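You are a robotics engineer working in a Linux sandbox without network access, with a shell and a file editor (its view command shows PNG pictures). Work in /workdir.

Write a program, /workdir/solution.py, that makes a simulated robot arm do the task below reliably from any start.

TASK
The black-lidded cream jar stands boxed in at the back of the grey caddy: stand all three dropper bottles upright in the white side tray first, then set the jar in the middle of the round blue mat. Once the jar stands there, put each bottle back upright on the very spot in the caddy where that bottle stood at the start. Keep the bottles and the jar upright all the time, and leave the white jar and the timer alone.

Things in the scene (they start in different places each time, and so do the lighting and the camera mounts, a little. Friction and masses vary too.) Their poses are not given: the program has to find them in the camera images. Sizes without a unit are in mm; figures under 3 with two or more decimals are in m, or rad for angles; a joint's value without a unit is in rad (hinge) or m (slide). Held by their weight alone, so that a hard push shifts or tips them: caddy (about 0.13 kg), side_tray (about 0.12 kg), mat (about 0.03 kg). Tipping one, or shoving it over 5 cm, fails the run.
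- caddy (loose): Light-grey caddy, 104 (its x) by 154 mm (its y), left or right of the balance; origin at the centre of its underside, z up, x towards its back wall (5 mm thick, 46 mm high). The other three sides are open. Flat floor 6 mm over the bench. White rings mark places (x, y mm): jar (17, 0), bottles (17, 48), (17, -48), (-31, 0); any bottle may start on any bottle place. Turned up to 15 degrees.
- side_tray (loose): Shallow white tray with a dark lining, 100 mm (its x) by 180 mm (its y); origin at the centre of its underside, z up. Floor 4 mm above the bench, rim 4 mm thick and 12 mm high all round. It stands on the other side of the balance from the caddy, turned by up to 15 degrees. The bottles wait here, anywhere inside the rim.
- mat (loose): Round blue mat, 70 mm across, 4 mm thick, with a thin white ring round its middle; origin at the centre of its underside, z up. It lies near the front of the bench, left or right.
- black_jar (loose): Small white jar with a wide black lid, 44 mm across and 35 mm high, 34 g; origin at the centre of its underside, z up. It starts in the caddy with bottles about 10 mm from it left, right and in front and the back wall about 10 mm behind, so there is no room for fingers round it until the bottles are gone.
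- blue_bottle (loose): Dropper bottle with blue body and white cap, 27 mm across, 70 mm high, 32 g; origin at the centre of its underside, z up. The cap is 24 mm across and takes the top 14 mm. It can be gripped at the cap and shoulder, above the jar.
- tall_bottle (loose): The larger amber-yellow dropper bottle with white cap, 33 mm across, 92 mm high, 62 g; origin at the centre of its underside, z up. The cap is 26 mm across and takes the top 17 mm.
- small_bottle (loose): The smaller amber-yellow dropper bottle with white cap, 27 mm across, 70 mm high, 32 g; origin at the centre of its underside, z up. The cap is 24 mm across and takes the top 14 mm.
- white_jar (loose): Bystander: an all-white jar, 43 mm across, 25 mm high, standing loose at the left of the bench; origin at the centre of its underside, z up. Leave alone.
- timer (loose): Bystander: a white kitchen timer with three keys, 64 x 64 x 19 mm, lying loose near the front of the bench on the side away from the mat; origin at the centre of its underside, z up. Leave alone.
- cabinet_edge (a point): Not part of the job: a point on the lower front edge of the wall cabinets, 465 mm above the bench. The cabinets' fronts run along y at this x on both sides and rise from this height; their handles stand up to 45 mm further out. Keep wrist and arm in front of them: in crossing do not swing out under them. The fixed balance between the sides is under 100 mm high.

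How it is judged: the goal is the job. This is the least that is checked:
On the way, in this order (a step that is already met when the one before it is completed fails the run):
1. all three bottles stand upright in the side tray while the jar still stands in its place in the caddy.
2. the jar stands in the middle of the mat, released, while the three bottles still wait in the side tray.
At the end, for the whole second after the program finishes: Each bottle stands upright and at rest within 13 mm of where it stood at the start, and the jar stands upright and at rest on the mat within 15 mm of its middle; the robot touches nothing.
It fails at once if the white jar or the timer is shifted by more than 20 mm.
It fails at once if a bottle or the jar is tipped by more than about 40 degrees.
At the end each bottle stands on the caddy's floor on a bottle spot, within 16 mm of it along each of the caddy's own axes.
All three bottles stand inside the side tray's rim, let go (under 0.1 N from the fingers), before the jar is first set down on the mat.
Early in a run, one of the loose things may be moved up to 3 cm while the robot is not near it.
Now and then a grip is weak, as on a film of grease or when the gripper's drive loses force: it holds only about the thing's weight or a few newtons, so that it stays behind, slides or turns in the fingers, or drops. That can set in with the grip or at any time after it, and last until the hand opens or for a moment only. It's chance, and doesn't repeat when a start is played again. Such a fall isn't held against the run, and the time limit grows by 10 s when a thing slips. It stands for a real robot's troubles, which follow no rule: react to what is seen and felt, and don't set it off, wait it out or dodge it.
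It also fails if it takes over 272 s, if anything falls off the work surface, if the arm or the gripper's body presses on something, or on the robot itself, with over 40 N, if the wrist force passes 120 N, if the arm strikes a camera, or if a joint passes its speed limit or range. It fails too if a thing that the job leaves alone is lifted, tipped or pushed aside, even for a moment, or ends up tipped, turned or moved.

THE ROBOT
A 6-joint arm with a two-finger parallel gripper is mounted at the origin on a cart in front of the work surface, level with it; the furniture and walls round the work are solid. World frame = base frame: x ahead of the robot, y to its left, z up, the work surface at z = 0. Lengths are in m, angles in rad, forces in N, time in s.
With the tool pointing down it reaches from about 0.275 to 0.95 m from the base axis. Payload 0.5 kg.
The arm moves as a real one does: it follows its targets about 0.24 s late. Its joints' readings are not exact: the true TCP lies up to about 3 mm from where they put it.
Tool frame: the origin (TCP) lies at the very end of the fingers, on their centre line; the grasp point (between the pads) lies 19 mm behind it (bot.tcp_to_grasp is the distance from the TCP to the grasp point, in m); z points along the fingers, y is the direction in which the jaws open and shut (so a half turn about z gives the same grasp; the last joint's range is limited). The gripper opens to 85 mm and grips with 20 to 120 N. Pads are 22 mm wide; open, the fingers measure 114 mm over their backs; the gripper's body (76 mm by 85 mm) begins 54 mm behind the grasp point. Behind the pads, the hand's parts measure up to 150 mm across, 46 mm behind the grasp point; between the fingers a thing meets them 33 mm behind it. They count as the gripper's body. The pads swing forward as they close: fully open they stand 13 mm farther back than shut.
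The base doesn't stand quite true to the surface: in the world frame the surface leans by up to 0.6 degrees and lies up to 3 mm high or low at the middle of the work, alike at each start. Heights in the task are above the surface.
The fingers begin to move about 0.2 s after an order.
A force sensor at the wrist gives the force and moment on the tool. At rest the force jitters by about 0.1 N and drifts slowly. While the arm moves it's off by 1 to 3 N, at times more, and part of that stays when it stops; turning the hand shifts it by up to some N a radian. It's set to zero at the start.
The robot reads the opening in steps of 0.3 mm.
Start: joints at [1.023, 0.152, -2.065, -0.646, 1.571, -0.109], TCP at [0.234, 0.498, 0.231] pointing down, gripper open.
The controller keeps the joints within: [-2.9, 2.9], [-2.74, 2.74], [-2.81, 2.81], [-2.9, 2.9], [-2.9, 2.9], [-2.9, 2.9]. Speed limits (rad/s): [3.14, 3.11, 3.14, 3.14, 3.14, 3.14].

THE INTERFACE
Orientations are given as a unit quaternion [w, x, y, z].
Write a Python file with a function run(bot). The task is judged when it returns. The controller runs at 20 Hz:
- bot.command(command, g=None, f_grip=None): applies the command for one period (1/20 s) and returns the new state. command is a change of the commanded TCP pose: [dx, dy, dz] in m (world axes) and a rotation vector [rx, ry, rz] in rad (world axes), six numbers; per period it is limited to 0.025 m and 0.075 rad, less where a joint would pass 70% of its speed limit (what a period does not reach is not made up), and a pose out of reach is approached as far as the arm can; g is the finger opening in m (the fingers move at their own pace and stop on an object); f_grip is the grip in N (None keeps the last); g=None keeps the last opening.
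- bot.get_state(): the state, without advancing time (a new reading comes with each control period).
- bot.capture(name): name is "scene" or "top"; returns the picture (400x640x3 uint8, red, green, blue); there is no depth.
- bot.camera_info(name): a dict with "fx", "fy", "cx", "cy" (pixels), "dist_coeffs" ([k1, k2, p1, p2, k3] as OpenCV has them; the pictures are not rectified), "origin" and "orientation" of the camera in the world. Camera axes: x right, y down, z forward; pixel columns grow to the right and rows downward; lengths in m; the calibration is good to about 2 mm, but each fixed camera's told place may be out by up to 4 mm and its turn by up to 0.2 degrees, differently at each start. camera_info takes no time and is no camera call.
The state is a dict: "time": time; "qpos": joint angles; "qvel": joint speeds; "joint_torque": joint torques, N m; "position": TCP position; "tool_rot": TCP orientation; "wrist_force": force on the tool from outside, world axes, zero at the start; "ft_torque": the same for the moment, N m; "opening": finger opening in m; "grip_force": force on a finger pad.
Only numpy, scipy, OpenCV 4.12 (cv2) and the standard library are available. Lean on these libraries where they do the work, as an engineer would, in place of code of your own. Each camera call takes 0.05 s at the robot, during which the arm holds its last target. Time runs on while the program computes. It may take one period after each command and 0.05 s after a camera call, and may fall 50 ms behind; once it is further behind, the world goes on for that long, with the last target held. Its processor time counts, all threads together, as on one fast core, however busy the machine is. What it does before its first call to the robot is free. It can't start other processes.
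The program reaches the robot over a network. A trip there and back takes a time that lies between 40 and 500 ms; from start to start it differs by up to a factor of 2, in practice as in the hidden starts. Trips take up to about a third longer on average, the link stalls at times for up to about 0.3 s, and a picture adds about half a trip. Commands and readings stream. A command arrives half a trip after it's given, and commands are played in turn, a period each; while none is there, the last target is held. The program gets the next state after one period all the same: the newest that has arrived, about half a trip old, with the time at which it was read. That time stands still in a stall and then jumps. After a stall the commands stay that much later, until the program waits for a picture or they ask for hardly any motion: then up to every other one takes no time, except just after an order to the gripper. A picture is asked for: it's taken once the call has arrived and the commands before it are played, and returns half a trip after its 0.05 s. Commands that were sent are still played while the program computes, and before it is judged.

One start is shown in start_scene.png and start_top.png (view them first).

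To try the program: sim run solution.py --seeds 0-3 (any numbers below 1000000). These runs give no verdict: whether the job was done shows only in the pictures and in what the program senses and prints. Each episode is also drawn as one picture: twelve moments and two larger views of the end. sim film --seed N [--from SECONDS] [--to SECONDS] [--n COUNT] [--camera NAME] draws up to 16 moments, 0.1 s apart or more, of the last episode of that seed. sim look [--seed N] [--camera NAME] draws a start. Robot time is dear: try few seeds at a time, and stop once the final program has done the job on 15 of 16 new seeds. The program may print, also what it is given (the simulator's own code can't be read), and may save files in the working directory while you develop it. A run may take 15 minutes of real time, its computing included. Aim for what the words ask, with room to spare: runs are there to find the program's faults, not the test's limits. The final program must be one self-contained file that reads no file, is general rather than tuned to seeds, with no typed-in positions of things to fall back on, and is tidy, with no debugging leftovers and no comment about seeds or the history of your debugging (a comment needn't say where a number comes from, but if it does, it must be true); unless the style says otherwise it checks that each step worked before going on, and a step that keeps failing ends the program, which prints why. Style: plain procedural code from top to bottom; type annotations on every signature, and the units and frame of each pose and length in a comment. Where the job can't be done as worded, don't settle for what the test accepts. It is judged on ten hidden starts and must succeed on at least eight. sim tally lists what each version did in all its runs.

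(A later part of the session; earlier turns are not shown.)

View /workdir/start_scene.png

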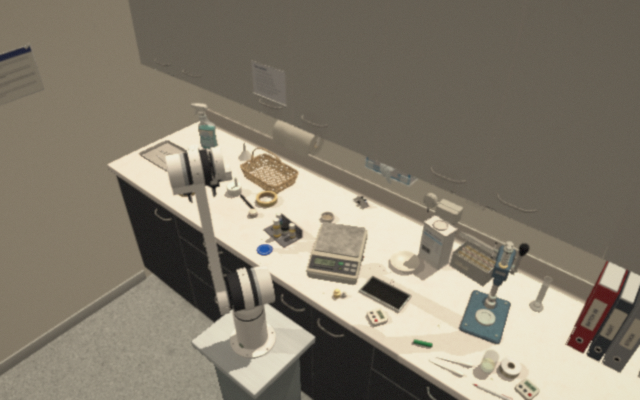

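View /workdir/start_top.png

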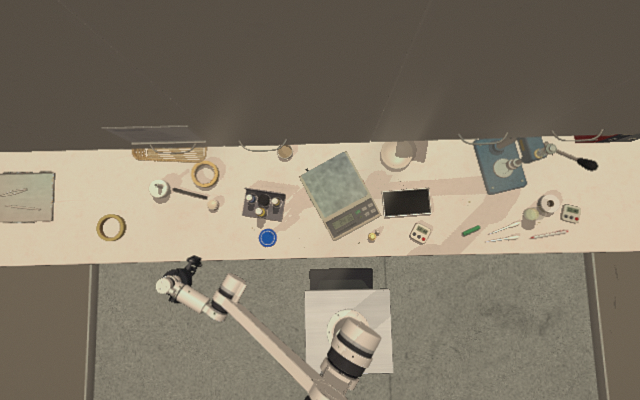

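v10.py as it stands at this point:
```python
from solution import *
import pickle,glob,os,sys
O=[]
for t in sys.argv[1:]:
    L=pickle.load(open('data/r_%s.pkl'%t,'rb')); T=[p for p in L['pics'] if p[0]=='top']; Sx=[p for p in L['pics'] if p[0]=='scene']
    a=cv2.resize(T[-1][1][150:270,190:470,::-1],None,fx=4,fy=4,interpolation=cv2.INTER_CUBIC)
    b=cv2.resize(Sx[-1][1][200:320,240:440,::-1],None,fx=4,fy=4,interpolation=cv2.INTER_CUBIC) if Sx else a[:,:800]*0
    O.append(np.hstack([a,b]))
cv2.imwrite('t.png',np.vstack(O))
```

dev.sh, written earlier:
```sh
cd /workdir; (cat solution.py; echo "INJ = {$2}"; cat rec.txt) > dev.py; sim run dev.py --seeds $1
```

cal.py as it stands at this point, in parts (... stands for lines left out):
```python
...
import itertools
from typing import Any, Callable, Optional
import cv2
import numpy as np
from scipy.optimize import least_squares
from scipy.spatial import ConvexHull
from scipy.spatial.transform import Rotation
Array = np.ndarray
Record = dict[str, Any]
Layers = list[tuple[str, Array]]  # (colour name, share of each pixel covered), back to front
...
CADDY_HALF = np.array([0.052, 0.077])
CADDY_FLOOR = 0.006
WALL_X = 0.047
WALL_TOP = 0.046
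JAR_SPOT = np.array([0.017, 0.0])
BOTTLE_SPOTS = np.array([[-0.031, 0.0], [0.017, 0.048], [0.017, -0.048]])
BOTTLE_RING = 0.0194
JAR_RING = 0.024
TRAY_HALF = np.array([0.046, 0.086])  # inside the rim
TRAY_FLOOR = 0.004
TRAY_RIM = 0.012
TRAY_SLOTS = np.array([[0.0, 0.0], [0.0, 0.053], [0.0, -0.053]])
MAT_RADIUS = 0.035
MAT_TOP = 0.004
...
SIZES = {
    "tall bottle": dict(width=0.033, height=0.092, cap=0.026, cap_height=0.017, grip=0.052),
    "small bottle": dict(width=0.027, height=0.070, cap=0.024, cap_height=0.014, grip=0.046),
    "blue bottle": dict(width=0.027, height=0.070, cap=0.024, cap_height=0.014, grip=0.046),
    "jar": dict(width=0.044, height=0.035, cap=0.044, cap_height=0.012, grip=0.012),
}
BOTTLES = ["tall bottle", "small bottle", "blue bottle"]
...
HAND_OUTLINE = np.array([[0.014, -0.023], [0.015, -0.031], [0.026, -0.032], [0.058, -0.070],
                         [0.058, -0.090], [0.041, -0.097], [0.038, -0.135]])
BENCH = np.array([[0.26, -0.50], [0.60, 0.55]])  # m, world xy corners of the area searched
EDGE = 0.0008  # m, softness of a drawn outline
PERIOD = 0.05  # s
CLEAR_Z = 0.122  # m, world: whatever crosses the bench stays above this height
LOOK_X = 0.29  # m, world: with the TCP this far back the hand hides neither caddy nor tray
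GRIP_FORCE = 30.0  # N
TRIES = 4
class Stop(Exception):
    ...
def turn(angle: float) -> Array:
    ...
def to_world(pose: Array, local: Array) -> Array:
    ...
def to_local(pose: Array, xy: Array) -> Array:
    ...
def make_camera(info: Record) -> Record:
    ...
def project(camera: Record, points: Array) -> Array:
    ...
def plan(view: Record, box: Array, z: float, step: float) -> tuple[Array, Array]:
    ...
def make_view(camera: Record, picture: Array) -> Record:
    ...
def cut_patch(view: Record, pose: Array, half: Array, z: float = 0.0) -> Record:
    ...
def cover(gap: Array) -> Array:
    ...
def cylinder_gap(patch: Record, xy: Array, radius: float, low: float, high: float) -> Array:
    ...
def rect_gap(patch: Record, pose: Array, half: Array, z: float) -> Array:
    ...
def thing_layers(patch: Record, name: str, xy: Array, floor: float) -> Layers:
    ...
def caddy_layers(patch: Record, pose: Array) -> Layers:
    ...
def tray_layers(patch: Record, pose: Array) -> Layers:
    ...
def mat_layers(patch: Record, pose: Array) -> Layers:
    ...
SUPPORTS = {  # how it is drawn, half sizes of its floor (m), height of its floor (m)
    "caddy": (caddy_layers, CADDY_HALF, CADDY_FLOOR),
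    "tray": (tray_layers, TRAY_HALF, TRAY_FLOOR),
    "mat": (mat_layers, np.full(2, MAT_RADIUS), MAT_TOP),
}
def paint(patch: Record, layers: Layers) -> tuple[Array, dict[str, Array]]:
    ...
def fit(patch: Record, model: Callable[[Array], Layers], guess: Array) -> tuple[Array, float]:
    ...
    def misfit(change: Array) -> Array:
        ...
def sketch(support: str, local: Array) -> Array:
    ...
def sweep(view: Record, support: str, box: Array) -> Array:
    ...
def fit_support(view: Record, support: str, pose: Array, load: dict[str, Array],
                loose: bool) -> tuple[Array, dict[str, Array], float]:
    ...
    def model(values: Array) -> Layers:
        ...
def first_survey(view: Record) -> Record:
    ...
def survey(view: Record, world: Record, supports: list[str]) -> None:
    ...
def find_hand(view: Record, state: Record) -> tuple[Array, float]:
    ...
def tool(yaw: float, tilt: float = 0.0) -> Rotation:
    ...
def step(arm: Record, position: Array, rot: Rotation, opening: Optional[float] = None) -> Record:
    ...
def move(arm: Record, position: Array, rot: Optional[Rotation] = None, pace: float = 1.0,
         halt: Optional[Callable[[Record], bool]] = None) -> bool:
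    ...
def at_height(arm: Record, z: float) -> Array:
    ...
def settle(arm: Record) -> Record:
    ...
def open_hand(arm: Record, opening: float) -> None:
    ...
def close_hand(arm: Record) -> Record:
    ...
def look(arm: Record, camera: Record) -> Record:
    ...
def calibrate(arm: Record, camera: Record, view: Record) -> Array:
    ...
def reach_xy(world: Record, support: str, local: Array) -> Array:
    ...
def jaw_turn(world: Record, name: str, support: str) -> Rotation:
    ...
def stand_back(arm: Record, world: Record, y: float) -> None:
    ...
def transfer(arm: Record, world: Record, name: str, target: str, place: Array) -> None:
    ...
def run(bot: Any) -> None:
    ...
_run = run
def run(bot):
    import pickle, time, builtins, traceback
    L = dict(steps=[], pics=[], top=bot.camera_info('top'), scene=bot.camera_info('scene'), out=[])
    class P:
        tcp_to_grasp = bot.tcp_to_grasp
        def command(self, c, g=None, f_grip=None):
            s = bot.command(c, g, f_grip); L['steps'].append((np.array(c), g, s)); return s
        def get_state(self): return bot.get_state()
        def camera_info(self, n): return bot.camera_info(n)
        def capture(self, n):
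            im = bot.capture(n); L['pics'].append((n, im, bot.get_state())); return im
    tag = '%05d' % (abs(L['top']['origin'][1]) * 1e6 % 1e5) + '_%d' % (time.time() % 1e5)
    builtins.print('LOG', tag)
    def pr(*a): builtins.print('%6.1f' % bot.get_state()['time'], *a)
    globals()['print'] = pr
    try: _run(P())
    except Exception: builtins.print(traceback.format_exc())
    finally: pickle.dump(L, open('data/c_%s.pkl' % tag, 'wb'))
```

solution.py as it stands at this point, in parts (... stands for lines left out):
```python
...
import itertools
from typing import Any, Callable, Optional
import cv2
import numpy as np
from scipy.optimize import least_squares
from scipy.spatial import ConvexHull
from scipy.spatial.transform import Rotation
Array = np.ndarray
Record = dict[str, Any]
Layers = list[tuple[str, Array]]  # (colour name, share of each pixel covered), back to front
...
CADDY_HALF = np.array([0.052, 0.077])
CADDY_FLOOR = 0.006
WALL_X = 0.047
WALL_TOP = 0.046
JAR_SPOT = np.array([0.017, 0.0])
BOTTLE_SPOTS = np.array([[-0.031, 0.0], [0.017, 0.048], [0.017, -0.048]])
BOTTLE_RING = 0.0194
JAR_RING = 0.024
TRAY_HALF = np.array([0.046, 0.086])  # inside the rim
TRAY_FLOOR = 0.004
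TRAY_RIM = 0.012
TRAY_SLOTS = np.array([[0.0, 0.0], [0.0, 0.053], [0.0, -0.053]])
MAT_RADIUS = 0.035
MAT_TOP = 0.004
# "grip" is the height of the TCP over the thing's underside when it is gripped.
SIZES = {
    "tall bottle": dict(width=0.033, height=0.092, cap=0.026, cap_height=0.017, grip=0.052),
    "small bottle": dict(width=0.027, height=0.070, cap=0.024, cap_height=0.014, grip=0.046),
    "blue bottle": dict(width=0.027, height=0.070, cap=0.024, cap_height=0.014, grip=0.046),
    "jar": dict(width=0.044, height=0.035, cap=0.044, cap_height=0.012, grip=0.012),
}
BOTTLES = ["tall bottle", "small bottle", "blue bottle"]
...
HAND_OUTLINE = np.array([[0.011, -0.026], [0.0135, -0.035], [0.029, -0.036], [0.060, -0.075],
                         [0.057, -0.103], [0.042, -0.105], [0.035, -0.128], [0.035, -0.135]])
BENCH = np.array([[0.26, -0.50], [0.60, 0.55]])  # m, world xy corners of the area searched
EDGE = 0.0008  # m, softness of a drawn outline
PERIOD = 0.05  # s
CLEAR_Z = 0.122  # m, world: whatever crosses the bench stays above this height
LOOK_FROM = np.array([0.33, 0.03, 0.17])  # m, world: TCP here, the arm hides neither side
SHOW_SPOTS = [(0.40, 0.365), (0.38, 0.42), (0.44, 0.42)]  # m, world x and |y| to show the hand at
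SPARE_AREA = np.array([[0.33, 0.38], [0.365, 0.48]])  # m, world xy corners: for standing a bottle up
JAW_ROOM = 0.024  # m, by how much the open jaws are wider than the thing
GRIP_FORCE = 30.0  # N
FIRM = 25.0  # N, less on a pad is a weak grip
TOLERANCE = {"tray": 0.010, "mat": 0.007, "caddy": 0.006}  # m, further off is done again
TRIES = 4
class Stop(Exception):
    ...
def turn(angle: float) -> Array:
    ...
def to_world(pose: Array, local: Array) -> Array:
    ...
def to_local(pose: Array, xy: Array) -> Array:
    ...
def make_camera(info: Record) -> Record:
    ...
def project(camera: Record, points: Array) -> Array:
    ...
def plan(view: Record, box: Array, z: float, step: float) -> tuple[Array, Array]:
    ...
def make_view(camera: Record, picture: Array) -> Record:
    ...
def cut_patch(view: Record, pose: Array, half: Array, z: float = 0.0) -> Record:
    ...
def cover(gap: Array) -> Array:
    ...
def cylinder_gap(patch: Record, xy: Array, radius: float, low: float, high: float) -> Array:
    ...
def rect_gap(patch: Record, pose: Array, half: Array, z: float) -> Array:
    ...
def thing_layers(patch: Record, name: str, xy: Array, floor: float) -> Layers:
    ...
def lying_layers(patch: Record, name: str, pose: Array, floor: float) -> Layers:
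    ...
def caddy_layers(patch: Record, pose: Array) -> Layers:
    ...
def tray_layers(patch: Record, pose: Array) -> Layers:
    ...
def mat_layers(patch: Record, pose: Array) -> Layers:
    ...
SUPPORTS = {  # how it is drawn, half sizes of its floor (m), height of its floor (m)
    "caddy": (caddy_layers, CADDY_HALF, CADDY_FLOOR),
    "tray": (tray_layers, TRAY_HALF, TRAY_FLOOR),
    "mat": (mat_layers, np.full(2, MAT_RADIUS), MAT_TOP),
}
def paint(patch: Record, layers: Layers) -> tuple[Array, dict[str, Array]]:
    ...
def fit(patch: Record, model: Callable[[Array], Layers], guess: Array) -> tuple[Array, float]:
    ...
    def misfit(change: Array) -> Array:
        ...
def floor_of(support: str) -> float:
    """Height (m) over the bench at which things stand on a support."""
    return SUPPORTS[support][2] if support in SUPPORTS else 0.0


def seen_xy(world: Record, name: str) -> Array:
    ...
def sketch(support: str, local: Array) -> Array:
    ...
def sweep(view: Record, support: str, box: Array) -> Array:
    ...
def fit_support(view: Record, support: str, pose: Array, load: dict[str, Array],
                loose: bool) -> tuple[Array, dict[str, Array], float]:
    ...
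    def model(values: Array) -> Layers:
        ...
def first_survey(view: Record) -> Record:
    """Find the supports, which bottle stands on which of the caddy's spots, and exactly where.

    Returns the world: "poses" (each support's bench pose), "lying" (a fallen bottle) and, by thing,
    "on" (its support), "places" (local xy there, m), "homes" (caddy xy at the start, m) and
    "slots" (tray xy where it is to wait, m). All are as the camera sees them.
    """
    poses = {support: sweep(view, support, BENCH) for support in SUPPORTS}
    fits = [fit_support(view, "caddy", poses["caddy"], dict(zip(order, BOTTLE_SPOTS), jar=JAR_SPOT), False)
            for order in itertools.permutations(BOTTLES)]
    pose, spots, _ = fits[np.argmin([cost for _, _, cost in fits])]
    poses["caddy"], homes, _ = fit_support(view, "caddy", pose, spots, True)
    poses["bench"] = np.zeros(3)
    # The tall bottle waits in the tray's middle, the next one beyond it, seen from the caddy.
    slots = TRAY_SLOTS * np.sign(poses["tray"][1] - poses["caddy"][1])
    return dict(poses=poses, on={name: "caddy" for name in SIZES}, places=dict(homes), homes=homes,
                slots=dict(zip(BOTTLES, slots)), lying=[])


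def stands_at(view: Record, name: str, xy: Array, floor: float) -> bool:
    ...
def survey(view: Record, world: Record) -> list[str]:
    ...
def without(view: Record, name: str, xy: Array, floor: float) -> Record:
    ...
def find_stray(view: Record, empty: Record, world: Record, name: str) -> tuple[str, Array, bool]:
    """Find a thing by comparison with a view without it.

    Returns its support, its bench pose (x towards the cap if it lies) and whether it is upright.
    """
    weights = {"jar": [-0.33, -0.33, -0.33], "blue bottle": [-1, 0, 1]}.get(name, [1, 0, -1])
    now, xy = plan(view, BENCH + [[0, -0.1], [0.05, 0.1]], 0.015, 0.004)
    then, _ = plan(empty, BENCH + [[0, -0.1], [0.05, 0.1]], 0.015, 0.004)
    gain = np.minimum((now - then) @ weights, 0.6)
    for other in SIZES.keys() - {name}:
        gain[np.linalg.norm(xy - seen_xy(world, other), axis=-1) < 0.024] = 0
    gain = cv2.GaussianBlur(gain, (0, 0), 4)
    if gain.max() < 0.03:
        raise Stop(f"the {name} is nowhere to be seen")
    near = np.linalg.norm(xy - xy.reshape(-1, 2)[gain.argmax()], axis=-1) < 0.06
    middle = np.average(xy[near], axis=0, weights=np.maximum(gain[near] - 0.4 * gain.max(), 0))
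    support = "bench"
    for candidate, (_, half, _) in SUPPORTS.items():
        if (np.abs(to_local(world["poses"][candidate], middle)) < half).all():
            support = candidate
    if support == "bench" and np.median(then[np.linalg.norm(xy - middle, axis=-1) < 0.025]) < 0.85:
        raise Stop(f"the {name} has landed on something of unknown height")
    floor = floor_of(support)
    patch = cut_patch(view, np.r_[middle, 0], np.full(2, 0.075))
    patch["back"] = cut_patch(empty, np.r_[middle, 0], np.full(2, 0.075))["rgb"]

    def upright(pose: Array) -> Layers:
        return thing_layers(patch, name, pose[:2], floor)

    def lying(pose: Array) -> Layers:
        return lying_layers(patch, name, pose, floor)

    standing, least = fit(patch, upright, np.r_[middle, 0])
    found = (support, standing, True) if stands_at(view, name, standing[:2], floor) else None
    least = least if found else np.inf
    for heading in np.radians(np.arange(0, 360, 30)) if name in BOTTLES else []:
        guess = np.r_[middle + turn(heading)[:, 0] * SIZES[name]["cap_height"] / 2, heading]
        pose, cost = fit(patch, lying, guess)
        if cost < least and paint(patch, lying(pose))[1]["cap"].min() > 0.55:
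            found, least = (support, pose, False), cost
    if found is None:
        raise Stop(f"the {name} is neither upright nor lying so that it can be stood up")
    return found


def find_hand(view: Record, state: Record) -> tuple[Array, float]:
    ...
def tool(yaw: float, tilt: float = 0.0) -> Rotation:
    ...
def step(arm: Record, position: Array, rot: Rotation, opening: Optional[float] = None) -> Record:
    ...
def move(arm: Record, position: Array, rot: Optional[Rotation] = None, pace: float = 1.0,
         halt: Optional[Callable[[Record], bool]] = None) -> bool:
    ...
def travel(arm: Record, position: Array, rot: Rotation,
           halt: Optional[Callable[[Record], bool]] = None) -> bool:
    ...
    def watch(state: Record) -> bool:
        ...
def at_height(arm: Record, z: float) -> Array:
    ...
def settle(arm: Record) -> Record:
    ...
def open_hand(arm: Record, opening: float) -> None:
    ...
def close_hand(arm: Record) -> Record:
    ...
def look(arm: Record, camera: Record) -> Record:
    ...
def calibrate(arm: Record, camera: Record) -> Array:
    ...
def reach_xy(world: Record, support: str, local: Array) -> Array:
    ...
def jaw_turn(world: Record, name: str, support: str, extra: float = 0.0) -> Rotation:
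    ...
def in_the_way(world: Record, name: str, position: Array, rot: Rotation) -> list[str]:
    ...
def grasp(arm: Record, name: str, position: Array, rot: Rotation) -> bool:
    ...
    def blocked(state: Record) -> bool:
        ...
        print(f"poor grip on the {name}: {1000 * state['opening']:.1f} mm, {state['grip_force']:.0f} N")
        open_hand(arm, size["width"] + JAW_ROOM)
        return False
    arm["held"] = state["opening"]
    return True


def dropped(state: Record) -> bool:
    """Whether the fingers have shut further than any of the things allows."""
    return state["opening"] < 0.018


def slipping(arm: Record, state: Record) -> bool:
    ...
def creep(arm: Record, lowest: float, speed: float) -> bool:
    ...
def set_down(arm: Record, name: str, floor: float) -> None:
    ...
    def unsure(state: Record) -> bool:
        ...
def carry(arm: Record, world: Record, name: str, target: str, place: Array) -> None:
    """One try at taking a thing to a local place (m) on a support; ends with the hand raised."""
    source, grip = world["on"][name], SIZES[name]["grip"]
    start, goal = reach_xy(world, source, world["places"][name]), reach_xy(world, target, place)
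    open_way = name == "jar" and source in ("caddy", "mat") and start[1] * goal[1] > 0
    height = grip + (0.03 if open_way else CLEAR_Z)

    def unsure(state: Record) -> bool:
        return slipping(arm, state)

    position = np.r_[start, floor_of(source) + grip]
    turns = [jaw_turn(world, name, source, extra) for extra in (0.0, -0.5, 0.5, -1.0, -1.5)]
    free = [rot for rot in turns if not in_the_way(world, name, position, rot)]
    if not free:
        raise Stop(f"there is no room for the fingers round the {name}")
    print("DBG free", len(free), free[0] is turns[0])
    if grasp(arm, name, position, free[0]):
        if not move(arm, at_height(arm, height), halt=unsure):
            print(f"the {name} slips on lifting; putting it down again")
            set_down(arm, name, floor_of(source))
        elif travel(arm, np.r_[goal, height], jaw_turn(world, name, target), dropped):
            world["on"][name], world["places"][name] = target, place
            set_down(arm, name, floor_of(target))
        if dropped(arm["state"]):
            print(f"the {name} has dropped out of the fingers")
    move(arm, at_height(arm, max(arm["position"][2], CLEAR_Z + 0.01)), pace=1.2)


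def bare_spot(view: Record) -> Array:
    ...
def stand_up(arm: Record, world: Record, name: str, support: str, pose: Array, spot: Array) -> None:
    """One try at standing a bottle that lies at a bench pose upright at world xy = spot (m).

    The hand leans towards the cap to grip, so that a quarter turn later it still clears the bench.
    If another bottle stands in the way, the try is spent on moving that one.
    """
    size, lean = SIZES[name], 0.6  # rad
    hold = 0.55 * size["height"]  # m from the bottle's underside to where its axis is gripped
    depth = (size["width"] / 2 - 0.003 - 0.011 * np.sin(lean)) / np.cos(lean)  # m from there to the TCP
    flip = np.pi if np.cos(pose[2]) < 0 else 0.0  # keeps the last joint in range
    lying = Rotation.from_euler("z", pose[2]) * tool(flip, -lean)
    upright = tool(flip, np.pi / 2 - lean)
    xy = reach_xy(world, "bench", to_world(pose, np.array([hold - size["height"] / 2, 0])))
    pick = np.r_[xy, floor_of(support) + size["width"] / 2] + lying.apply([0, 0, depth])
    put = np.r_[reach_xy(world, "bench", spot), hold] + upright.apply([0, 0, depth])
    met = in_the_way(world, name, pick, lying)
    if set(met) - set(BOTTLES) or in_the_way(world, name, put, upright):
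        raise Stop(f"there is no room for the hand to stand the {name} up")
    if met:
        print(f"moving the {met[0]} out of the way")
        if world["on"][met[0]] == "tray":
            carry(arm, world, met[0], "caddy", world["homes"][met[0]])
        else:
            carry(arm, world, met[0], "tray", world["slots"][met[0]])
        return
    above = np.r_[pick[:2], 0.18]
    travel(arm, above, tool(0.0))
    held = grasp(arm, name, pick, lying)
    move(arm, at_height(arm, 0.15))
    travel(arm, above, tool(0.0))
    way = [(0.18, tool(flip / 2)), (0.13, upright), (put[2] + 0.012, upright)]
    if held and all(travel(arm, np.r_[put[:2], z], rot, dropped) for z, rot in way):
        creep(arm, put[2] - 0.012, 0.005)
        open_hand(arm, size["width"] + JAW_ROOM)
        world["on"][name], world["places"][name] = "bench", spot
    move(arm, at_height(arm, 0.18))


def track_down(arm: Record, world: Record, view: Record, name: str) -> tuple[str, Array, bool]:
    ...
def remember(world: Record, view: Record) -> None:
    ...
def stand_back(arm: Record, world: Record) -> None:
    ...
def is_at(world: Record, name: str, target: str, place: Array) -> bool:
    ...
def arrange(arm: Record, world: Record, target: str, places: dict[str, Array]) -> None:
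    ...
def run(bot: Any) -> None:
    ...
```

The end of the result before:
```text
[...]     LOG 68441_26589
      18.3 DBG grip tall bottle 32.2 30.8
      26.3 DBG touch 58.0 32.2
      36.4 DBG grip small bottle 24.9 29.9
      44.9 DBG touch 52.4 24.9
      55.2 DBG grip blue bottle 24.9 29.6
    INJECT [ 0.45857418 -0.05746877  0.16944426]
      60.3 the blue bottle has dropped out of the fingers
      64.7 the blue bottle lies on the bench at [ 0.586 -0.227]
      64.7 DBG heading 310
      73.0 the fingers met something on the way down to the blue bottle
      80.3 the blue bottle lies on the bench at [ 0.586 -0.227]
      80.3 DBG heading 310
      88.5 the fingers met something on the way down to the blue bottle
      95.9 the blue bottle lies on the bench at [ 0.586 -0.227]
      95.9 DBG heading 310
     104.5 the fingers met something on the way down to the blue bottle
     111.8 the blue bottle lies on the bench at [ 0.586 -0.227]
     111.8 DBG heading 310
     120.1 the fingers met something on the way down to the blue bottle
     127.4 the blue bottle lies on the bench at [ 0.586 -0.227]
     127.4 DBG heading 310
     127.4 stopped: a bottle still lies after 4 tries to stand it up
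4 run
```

```bash
cd /workdir; python3 v10.py 87665_26590 68441_26589;  sim film --seed 4 --from 68 --to 88 --n 12 --camera scene
```

View /workdir/t.png

```text
picture: /workdir/pics/part_1_4.png
```

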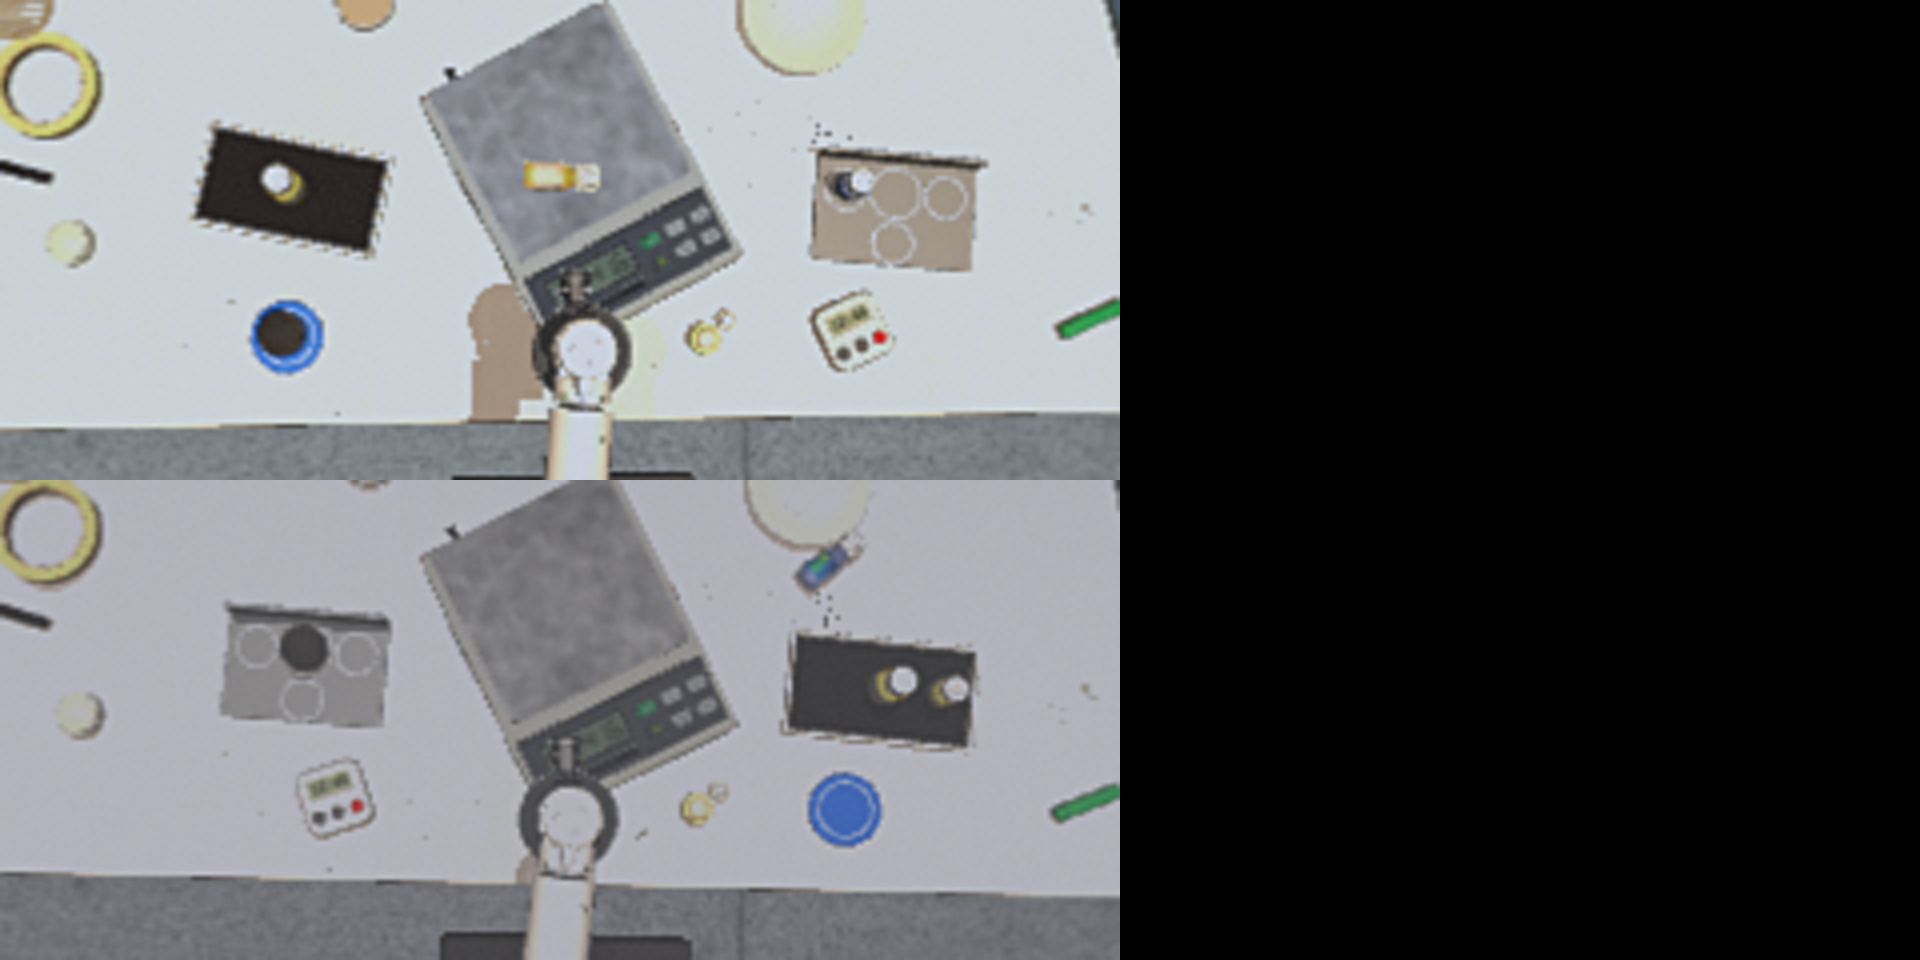

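```bash
cd /workdir; python3 - <<'E'
s=open('solution.py').read()
s=s.replace('''    if support == "bench" and np.median(then[np.linalg.norm(xy - middle, axis=-1) < 0.025]) < 0.85:
        raise Stop(f"the {name} has landed on something of unknown height")
''','''    between = (middle[1] - world["poses"]["caddy"][1]) * (middle[1] - world["poses"]["tray"][1]) < 0
    if support == "bench" and between and np.median(then[np.linalg.norm(xy - middle, axis=-1) < 0.04]) < 0.85:
        support = "balance"
''')
s=s.replace('''    """Height (m) over the bench at which things stand on a support."""
    return SUPPORTS[support][2] if support in SUPPORTS else 0.0''','''    """Height (m) over the bench at which things stand on a support; for the balance a guess."""
    return SUPPORTS[support][2] if support in SUPPORTS else {"bench": 0.0, "balance": BALANCE_MAX / 2}[support]''')
s=s.replace('''poses["bench"] = np.zeros(3)''','''poses["bench"] = poses["balance"] = np.zeros(3)  # places on these are world xy''')
s=s.replace('''MAT_TOP = 0.004
''','''MAT_TOP = 0.004
BALANCE_MAX = 0.100
''',1)
a=s.index("def grasp"); b=s.index("def dropped")
s=s[:a]+'''def straddle(arm: Record, name: str, position: Array, rot: Rotation, pace: float = 1.0) -> None:
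    """Open the hand for a thing and come down to a TCP pose (world, m), watching the force."""
    step(arm, arm["position"], arm["rot"], SIZES[name]["width"] + JAW_ROOM)
    travel(arm, np.r_[position[:2], CLEAR_Z + 0.01], rot)
    unloaded = settle(arm)["wrist_force"][2]
    if np.linalg.norm(arm["state"]["position"] - arm["position"]) > 0.005:
        raise Stop(f"the arm can't reach the {name}")

    def blocked(state: Record) -> bool:
        return state["wrist_force"][2] > unloaded + 8

    if not move(arm, position, pace=pace, halt=blocked) or blocked(settle(arm)):
        move(arm, at_height(arm, CLEAR_Z + 0.01))
        raise Stop(f"the hand met something on the way down to the {name}")


def grip_firmly(arm: Record, name: str) -> bool:
    """Shut the fingers on a thing; unless its width and the pads' force are right, open them again."""
    size, state = SIZES[name], close_hand(arm)
    print("DBG grip", name, round(state["opening"] * 1000, 1), round(state["grip_force"], 1))
    arm["held"] = state["opening"]
    if size["cap"] - 0.003 < state["opening"] < size["width"] + 0.002 and state["grip_force"] >= FIRM:
        return True
    print(f"poor grip on the {name}: {1000 * state['opening']:.1f} mm, {state['grip_force']:.0f} N")
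    open_hand(arm, size["width"] + JAW_ROOM)
    return False


'''+s[b:]
s=s.replace('''    if grasp(arm, name, position, free[0]):
''','''    straddle(arm, name, position, free[0])
    if grip_firmly(arm, name):
''')
s=s.replace('''    held = grasp(arm, name, pick, lying)
''','''    if support == "balance":
        straddle(arm, name, pick + [0, 0, BALANCE_MAX / 2], lying, pace=0.5)
        if creep(arm, pick[2] - BALANCE_MAX / 2, 0.005):
            move(arm, arm["position"] + [0, 0, 0.002])
    else:
        straddle(arm, name, pick, lying, pace=0.25)
    held = grip_firmly(arm, name)
''')
s=s.replace('''    if not free:
''','''    if source == "balance":
        raise Stop(f"the {name} stands on the balance, whose height isn't known")
    if not free:
''')
open('solution.py','w').write(s)
r=open('rec.txt').read()
r=r.replace("    except Exception:","    except InterruptedError: builtins.print('cut short')\n    except Exception:").replace("KeyError('cut short')","InterruptedError()")
open('rec.txt','w').write(r)
E
bash dev.sh 5-6 "'87665':(1,66,3),'68441':(2,66,3)" | grep -v -E "DBG (caddy|tray|mat|tips|free)|File|drawn|printed"; cat solution.py | sed -n '/^def dropped/,$p'
```

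```text
seed 5: ran (85.64 s, 1.57 s of it while the program computed)
  peaks (forces smoothed over 0.04 s; joint_speed as a share of its limit): {'wrist_N': 45.24, 'joint_speed': 0.5}
    LOG 87665_26794
      19.8 DBG grip tall bottle 32.2 30.8
    INJECT [ 0.44303143 -0.22114007  0.17453709]
      23.4 the tall bottle has dropped out of the fingers
      28.5 the tall bottle lies on the balance at [0.477 0.066]
      28.5 DBG heading 82
      40.8 DBG touch 90.0 57.1
      42.4 DBG grip tall bottle 32.8 31.7
      53.1 DBG touch 50.0 32.5
      60.8 the tall bottle stands on the bench at [0.325 0.472]
      60.8 DBG heading 0
      66.6 DBG grip tall bottle 32.2 31.1
      73.8 DBG touch 58.1 32.2
    cut short
seed 6: ran (99.73 s, 1.86 s of it while the program computed)
  peaks (forces smoothed over 0.04 s; joint_speed as a share of its limit): {'wrist_N': 32.86, 'joint_speed': 0.51}
    LOG 68441_26794
      18.3 DBG grip tall bottle 32.2 31.0
      26.2 DBG touch 58.0 32.2
      36.3 DBG grip small bottle 24.9 30.4
    INJECT [0.49019442 0.24194256 0.16879373]
      39.9 the small bottle has dropped out of the fingers
      44.2 the small bottle lies on the balance at [ 0.499 -0.031]
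      44.2 DBG heading 283
      56.0 DBG touch 90.8 51.1
      57.4 DBG grip small bottle 25.4 40.0
      67.9 DBG touch 40.5 25.4
      74.9 the small bottle stands on the bench at [0.325 0.381]
      74.9 DBG heading 0
      80.3 DBG grip small bottle 24.9 30.1
      88.8 DBG touch 53.3 24.9
    cut short
2 run
def dropped(state: Record) -> bool:
    """Whether the fingers have shut further than any of the things allows."""
    return state["opening"] < 0.018


def slipping(arm: Record, state: Record) -> bool:
    """Whether the grip has changed since it was taken."""
    return abs(state["opening"] - arm["held"]) > 0.0008 or state["grip_force"] < FIRM


def creep(arm: Record, lowest: float, speed: float) -> bool:
    """Go down at a speed (m/s) to touch, at most to world z = lowest (m). True if it touched."""
    unloaded = settle(arm)["wrist_force"][2]
    while arm["position"][2] > lowest and not dropped(arm["state"]):
        state = step(arm, arm["position"] - [0, 0, speed * PERIOD], arm["rot"])
        if state["wrist_force"][2] > unloaded + 3:
            for _ in range(4):
                pressing = step(arm, arm["position"], arm["rot"])["wrist_force"][2] > unloaded + 2.5
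            if pressing:
                print("DBG touch", round(state["position"][2] * 1000, 1), round(state["opening"] * 1000, 1))
                move(arm, at_height(arm, state["position"][2] - 0.0005))
                return True
    return False


def set_down(arm: Record, name: str, floor: float) -> None:
    """Lower the held thing straight down until it stands on z = floor (m), and let go."""
    size = SIZES[name]
    standing = floor + size["grip"]

    def unsure(state: Record) -> bool:
        return slipping(arm, state)

    if not unsure(arm["state"]) and move(arm, at_height(arm, standing + 0.008), pace=0.85, halt=unsure):
        creep(arm, standing - 0.007, 0.004)
    elif not dropped(arm["state"]):
        # It may hang lower in the fingers now, at worst by its very top.
        move(arm, at_height(arm, min(arm["position"][2], floor + size["height"] + 0.006)), halt=dropped)
        creep(arm, standing - 0.007, 0.007)
    if not dropped(arm["state"]):
        open_hand(arm, size["width"] + JAW_ROOM)


def carry(arm: Record, world: Record, name: str, target: str, place: Array) -> None:
    """One try at taking a thing to a local place (m) on a support; ends with the hand raised."""
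    source, grip = world["on"][name], SIZES[name]["grip"]
    start, goal = reach_xy(world, source, world["places"][name]), reach_xy(world, target, place)
    open_way = name == "jar" and source in ("caddy", "mat") and start[1] * goal[1] > 0
    height = grip + (0.03 if open_way else CLEAR_Z)

    def unsure(state: Record) -> bool:
        return slipping(arm, state)

    position = np.r_[start, floor_of(source) + grip]
    turns = [jaw_turn(world, name, source, extra) for extra in (0.0, -0.5, 0.5, -1.0, -1.5)]
    free = [rot for rot in turns if not in_the_way(world, name, position, rot)]
    if source == "balance":
        raise Stop(f"the {name} stands on the balance, whose height isn't known")
    if not free:
        raise Stop(f"there is no room for the fingers round the {name}")
    print("DBG free", len(free), free[0] is turns[0])
    straddle(arm, name, position, free[0])
    if grip_firmly(arm, name):
        if not move(arm, at_height(arm, height), halt=unsure):
            print(f"the {name} slips on lifting; putting it down again")
            set_down(arm, name, floor_of(source))
        elif travel(arm, np.r_[goal, height], jaw_turn(world, name, target), dropped):
            world["on"][name], world["places"][name] = target, place
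            set_down(arm, name, floor_of(target))
        if dropped(arm["state"]):
            print(f"the {name} has dropped out of the fingers")
    move(arm, at_height(arm, max(arm["position"][2], CLEAR_Z + 0.01)), pace=1.2)


def bare_spot(view: Record) -> Array:
    """World xy (m) of the clearest piece of bench at the front left, to stand a bottle on."""
    image, xy = plan(view, SPARE_AREA + [[-0.04], [0.04]], 0.0, 0.004)
    clutter = cv2.GaussianBlur(np.abs(image - 1).max(2), (0, 0), 5)[10:-10, 10:-10]
    return xy[10:-10, 10:-10].reshape(-1, 2)[clutter.argmin()]


def stand_up(arm: Record, world: Record, name: str, support: str, pose: Array, spot: Array) -> None:
    """One try at standing a bottle that lies at a bench pose upright at world xy = spot (m).

    The hand leans towards the cap to grip, so that a quarter turn later it still clears the bench.
    If another bottle stands in the way, the try is spent on moving that one.
    """
    size, lean = SIZES[name], 0.6  # rad
    hold = 0.55 * size["height"]  # m from the bottle's underside to where its axis is gripped
    depth = (size["width"] / 2 - 0.003 - 0.011 * np.sin(lean)) / np.cos(lean)  # m from there to the TCP
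    flip = np.pi if np.cos(pose[2]) < 0 else 0.0  # keeps the last joint in range
    lying = Rotation.from_euler("z", pose[2]) * tool(flip, -lean)
    upright = tool(flip, np.pi / 2 - lean)
    xy = reach_xy(world, "bench", to_world(pose, np.array([hold - size["height"] / 2, 0])))
    pick = np.r_[xy, floor_of(support) + size["width"] / 2] + lying.apply([0, 0, depth])
    put = np.r_[reach_xy(world, "bench", spot), hold] + upright.apply([0, 0, depth])
    met = in_the_way(world, name, pick, lying)
    if set(met) - set(BOTTLES) or in_the_way(world, name, put, upright):
        raise Stop(f"there is no room for the hand to stand the {name} up")
    if met:
        print(f"moving the {met[0]} out of the way")
        if world["on"][met[0]] == "tray":
            carry(arm, world, met[0], "caddy", world["homes"][met[0]])
        else:
            carry(arm, world, met[0], "tray", world["slots"][met[0]])
        return
    above = np.r_[pick[:2], 0.18]
    travel(arm, above, tool(0.0))
    if support == "balance":
        straddle(arm, name, pick + [0, 0, BALANCE_MAX / 2], lying, pace=0.5)
        if creep(arm, pick[2] - BALANCE_MAX / 2, 0.005):
            move(arm, arm["position"] + [0, 0, 0.002])
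    else:
        straddle(arm, name, pick, lying, pace=0.25)
    held = grip_firmly(arm, name)
    move(arm, at_height(arm, 0.15))
    travel(arm, above, tool(0.0))
    way = [(0.18, tool(flip / 2)), (0.13, upright), (put[2] + 0.012, upright)]
    if held and all(travel(arm, np.r_[put[:2], z], rot, dropped) for z, rot in way):
        creep(arm, put[2] - 0.012, 0.005)
        open_hand(arm, size["width"] + JAW_ROOM)
        world["on"][name], world["places"][name] = "bench", spot
    move(arm, at_height(arm, 0.18))


def track_down(arm: Record, world: Record, view: Record, name: str) -> tuple[str, Array, bool]:
    """Find a missing thing, as find_stray does, once it has stopped rolling."""
    empty = world["last view"]
    for other, (xy, floor) in world["last seen"].items():
        if other == name or np.linalg.norm(xy - seen_xy(world, other)) > 0.01:
            empty = without(empty, other, xy, floor)
    found = find_stray(view, empty, world, name)
    for _ in range(8):
        before, found = found, find_stray(look(arm, world["camera"]), empty, world, name)
        if np.linalg.norm(found[1][:2] - before[1][:2]) < 0.002:
            return found
    raise Stop(f"the {name} doesn't come to rest")


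def remember(world: Record, view: Record) -> None:
    """Keep a view, and each thing's world xy and underside height (m) in it, to search against."""
    world["last view"] = view
    world["last seen"] = {name: (seen_xy(world, name), floor_of(world["on"][name])) for name in SIZES}


def stand_back(arm: Record, world: Record) -> None:
    """Draw the hand back out of the camera's way and make sure that everything is seen upright."""
    for tries_left in range(TRIES, -1, -1):
        step(arm, arm["position"], arm["rot"], 0.055)
        travel(arm, LOOK_FROM, tool(np.pi / 2))
        settle(arm)
        view = look(arm, world["camera"])
        missing = survey(view, world)
        if not missing:
            remember(world, view)
        for name in missing:
            support, pose, upright = track_down(arm, world, view, name)
            print(f"the {name} {'stands' if upright else 'lies'} on the {support} at {pose[:2].round(3)}")
            print("DBG heading", round(np.degrees(pose[2]) % 360))
            world["on"][name], world["places"][name] = support, to_local(world["poses"][support], pose[:2])
            world["lying"] = [] if upright else [name]
            if not upright:
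                if tries_left:
                    stand_up(arm, world, name, support, pose, bare_spot(view))
                break
        else:
            return
    raise Stop(f"a bottle still lies after {TRIES} tries to stand it up")


def is_at(world: Record, name: str, target: str, place: Array) -> bool:
    """Whether the last survey saw the thing at a local place (m) on a support."""
    return world["on"][name] == target and np.linalg.norm(world["places"][name] - place) < TOLERANCE[target]


def arrange(arm: Record, world: Record, target: str, places: dict[str, Array]) -> None:
    """Take things, in order, to local places (m) on a support until all are seen standing there."""
    tries = dict.fromkeys(places, 0)
    while True:
        left = [name for name, place in places.items() if not is_at(world, name, target, place)]
        if not left:
            print(f"on the {target}: {', '.join(places)}")
            return
        name = left[0]
        if tries[name] == TRIES:
            raise Stop(f"the {name} isn't in its place on the {target} after {TRIES} tries")
        tries[name] += 1
        carry(arm, world, name, target, places[name])
        stand_back(arm, world)


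def run(bot: Any) -> None:
    """Do the job, or stop and say why."""
    state = bot.get_state()
    arm = dict(bot=bot, state=state, position=np.array(state["position"]),  # commanded TCP, world, m
               rot=Rotation.from_quat(state["tool_rot"], scalar_first=True))
    try:
        camera = make_camera(bot.camera_info("top"))
        view = look(arm, camera)
        world = first_survey(view)
        remember(world, view)
        world["camera"], world["camera error"] = camera, calibrate(arm, camera)
        stand_back(arm, world)
        arrange(arm, world, "tray", world["slots"])
        arrange(arm, world, "mat", {"jar": np.zeros(2)})
        arrange(arm, world, "caddy", {name: world["homes"][name] for name in reversed(BOTTLES)})
        print("done")
        print("DBG final", {n: ((world["places"][n] - (0 if n == "jar" else world["homes"][n])) * 1000).round(1).tolist() for n in SIZES})
    except Stop as reason:
        print(f"stopped: {reason}")
```

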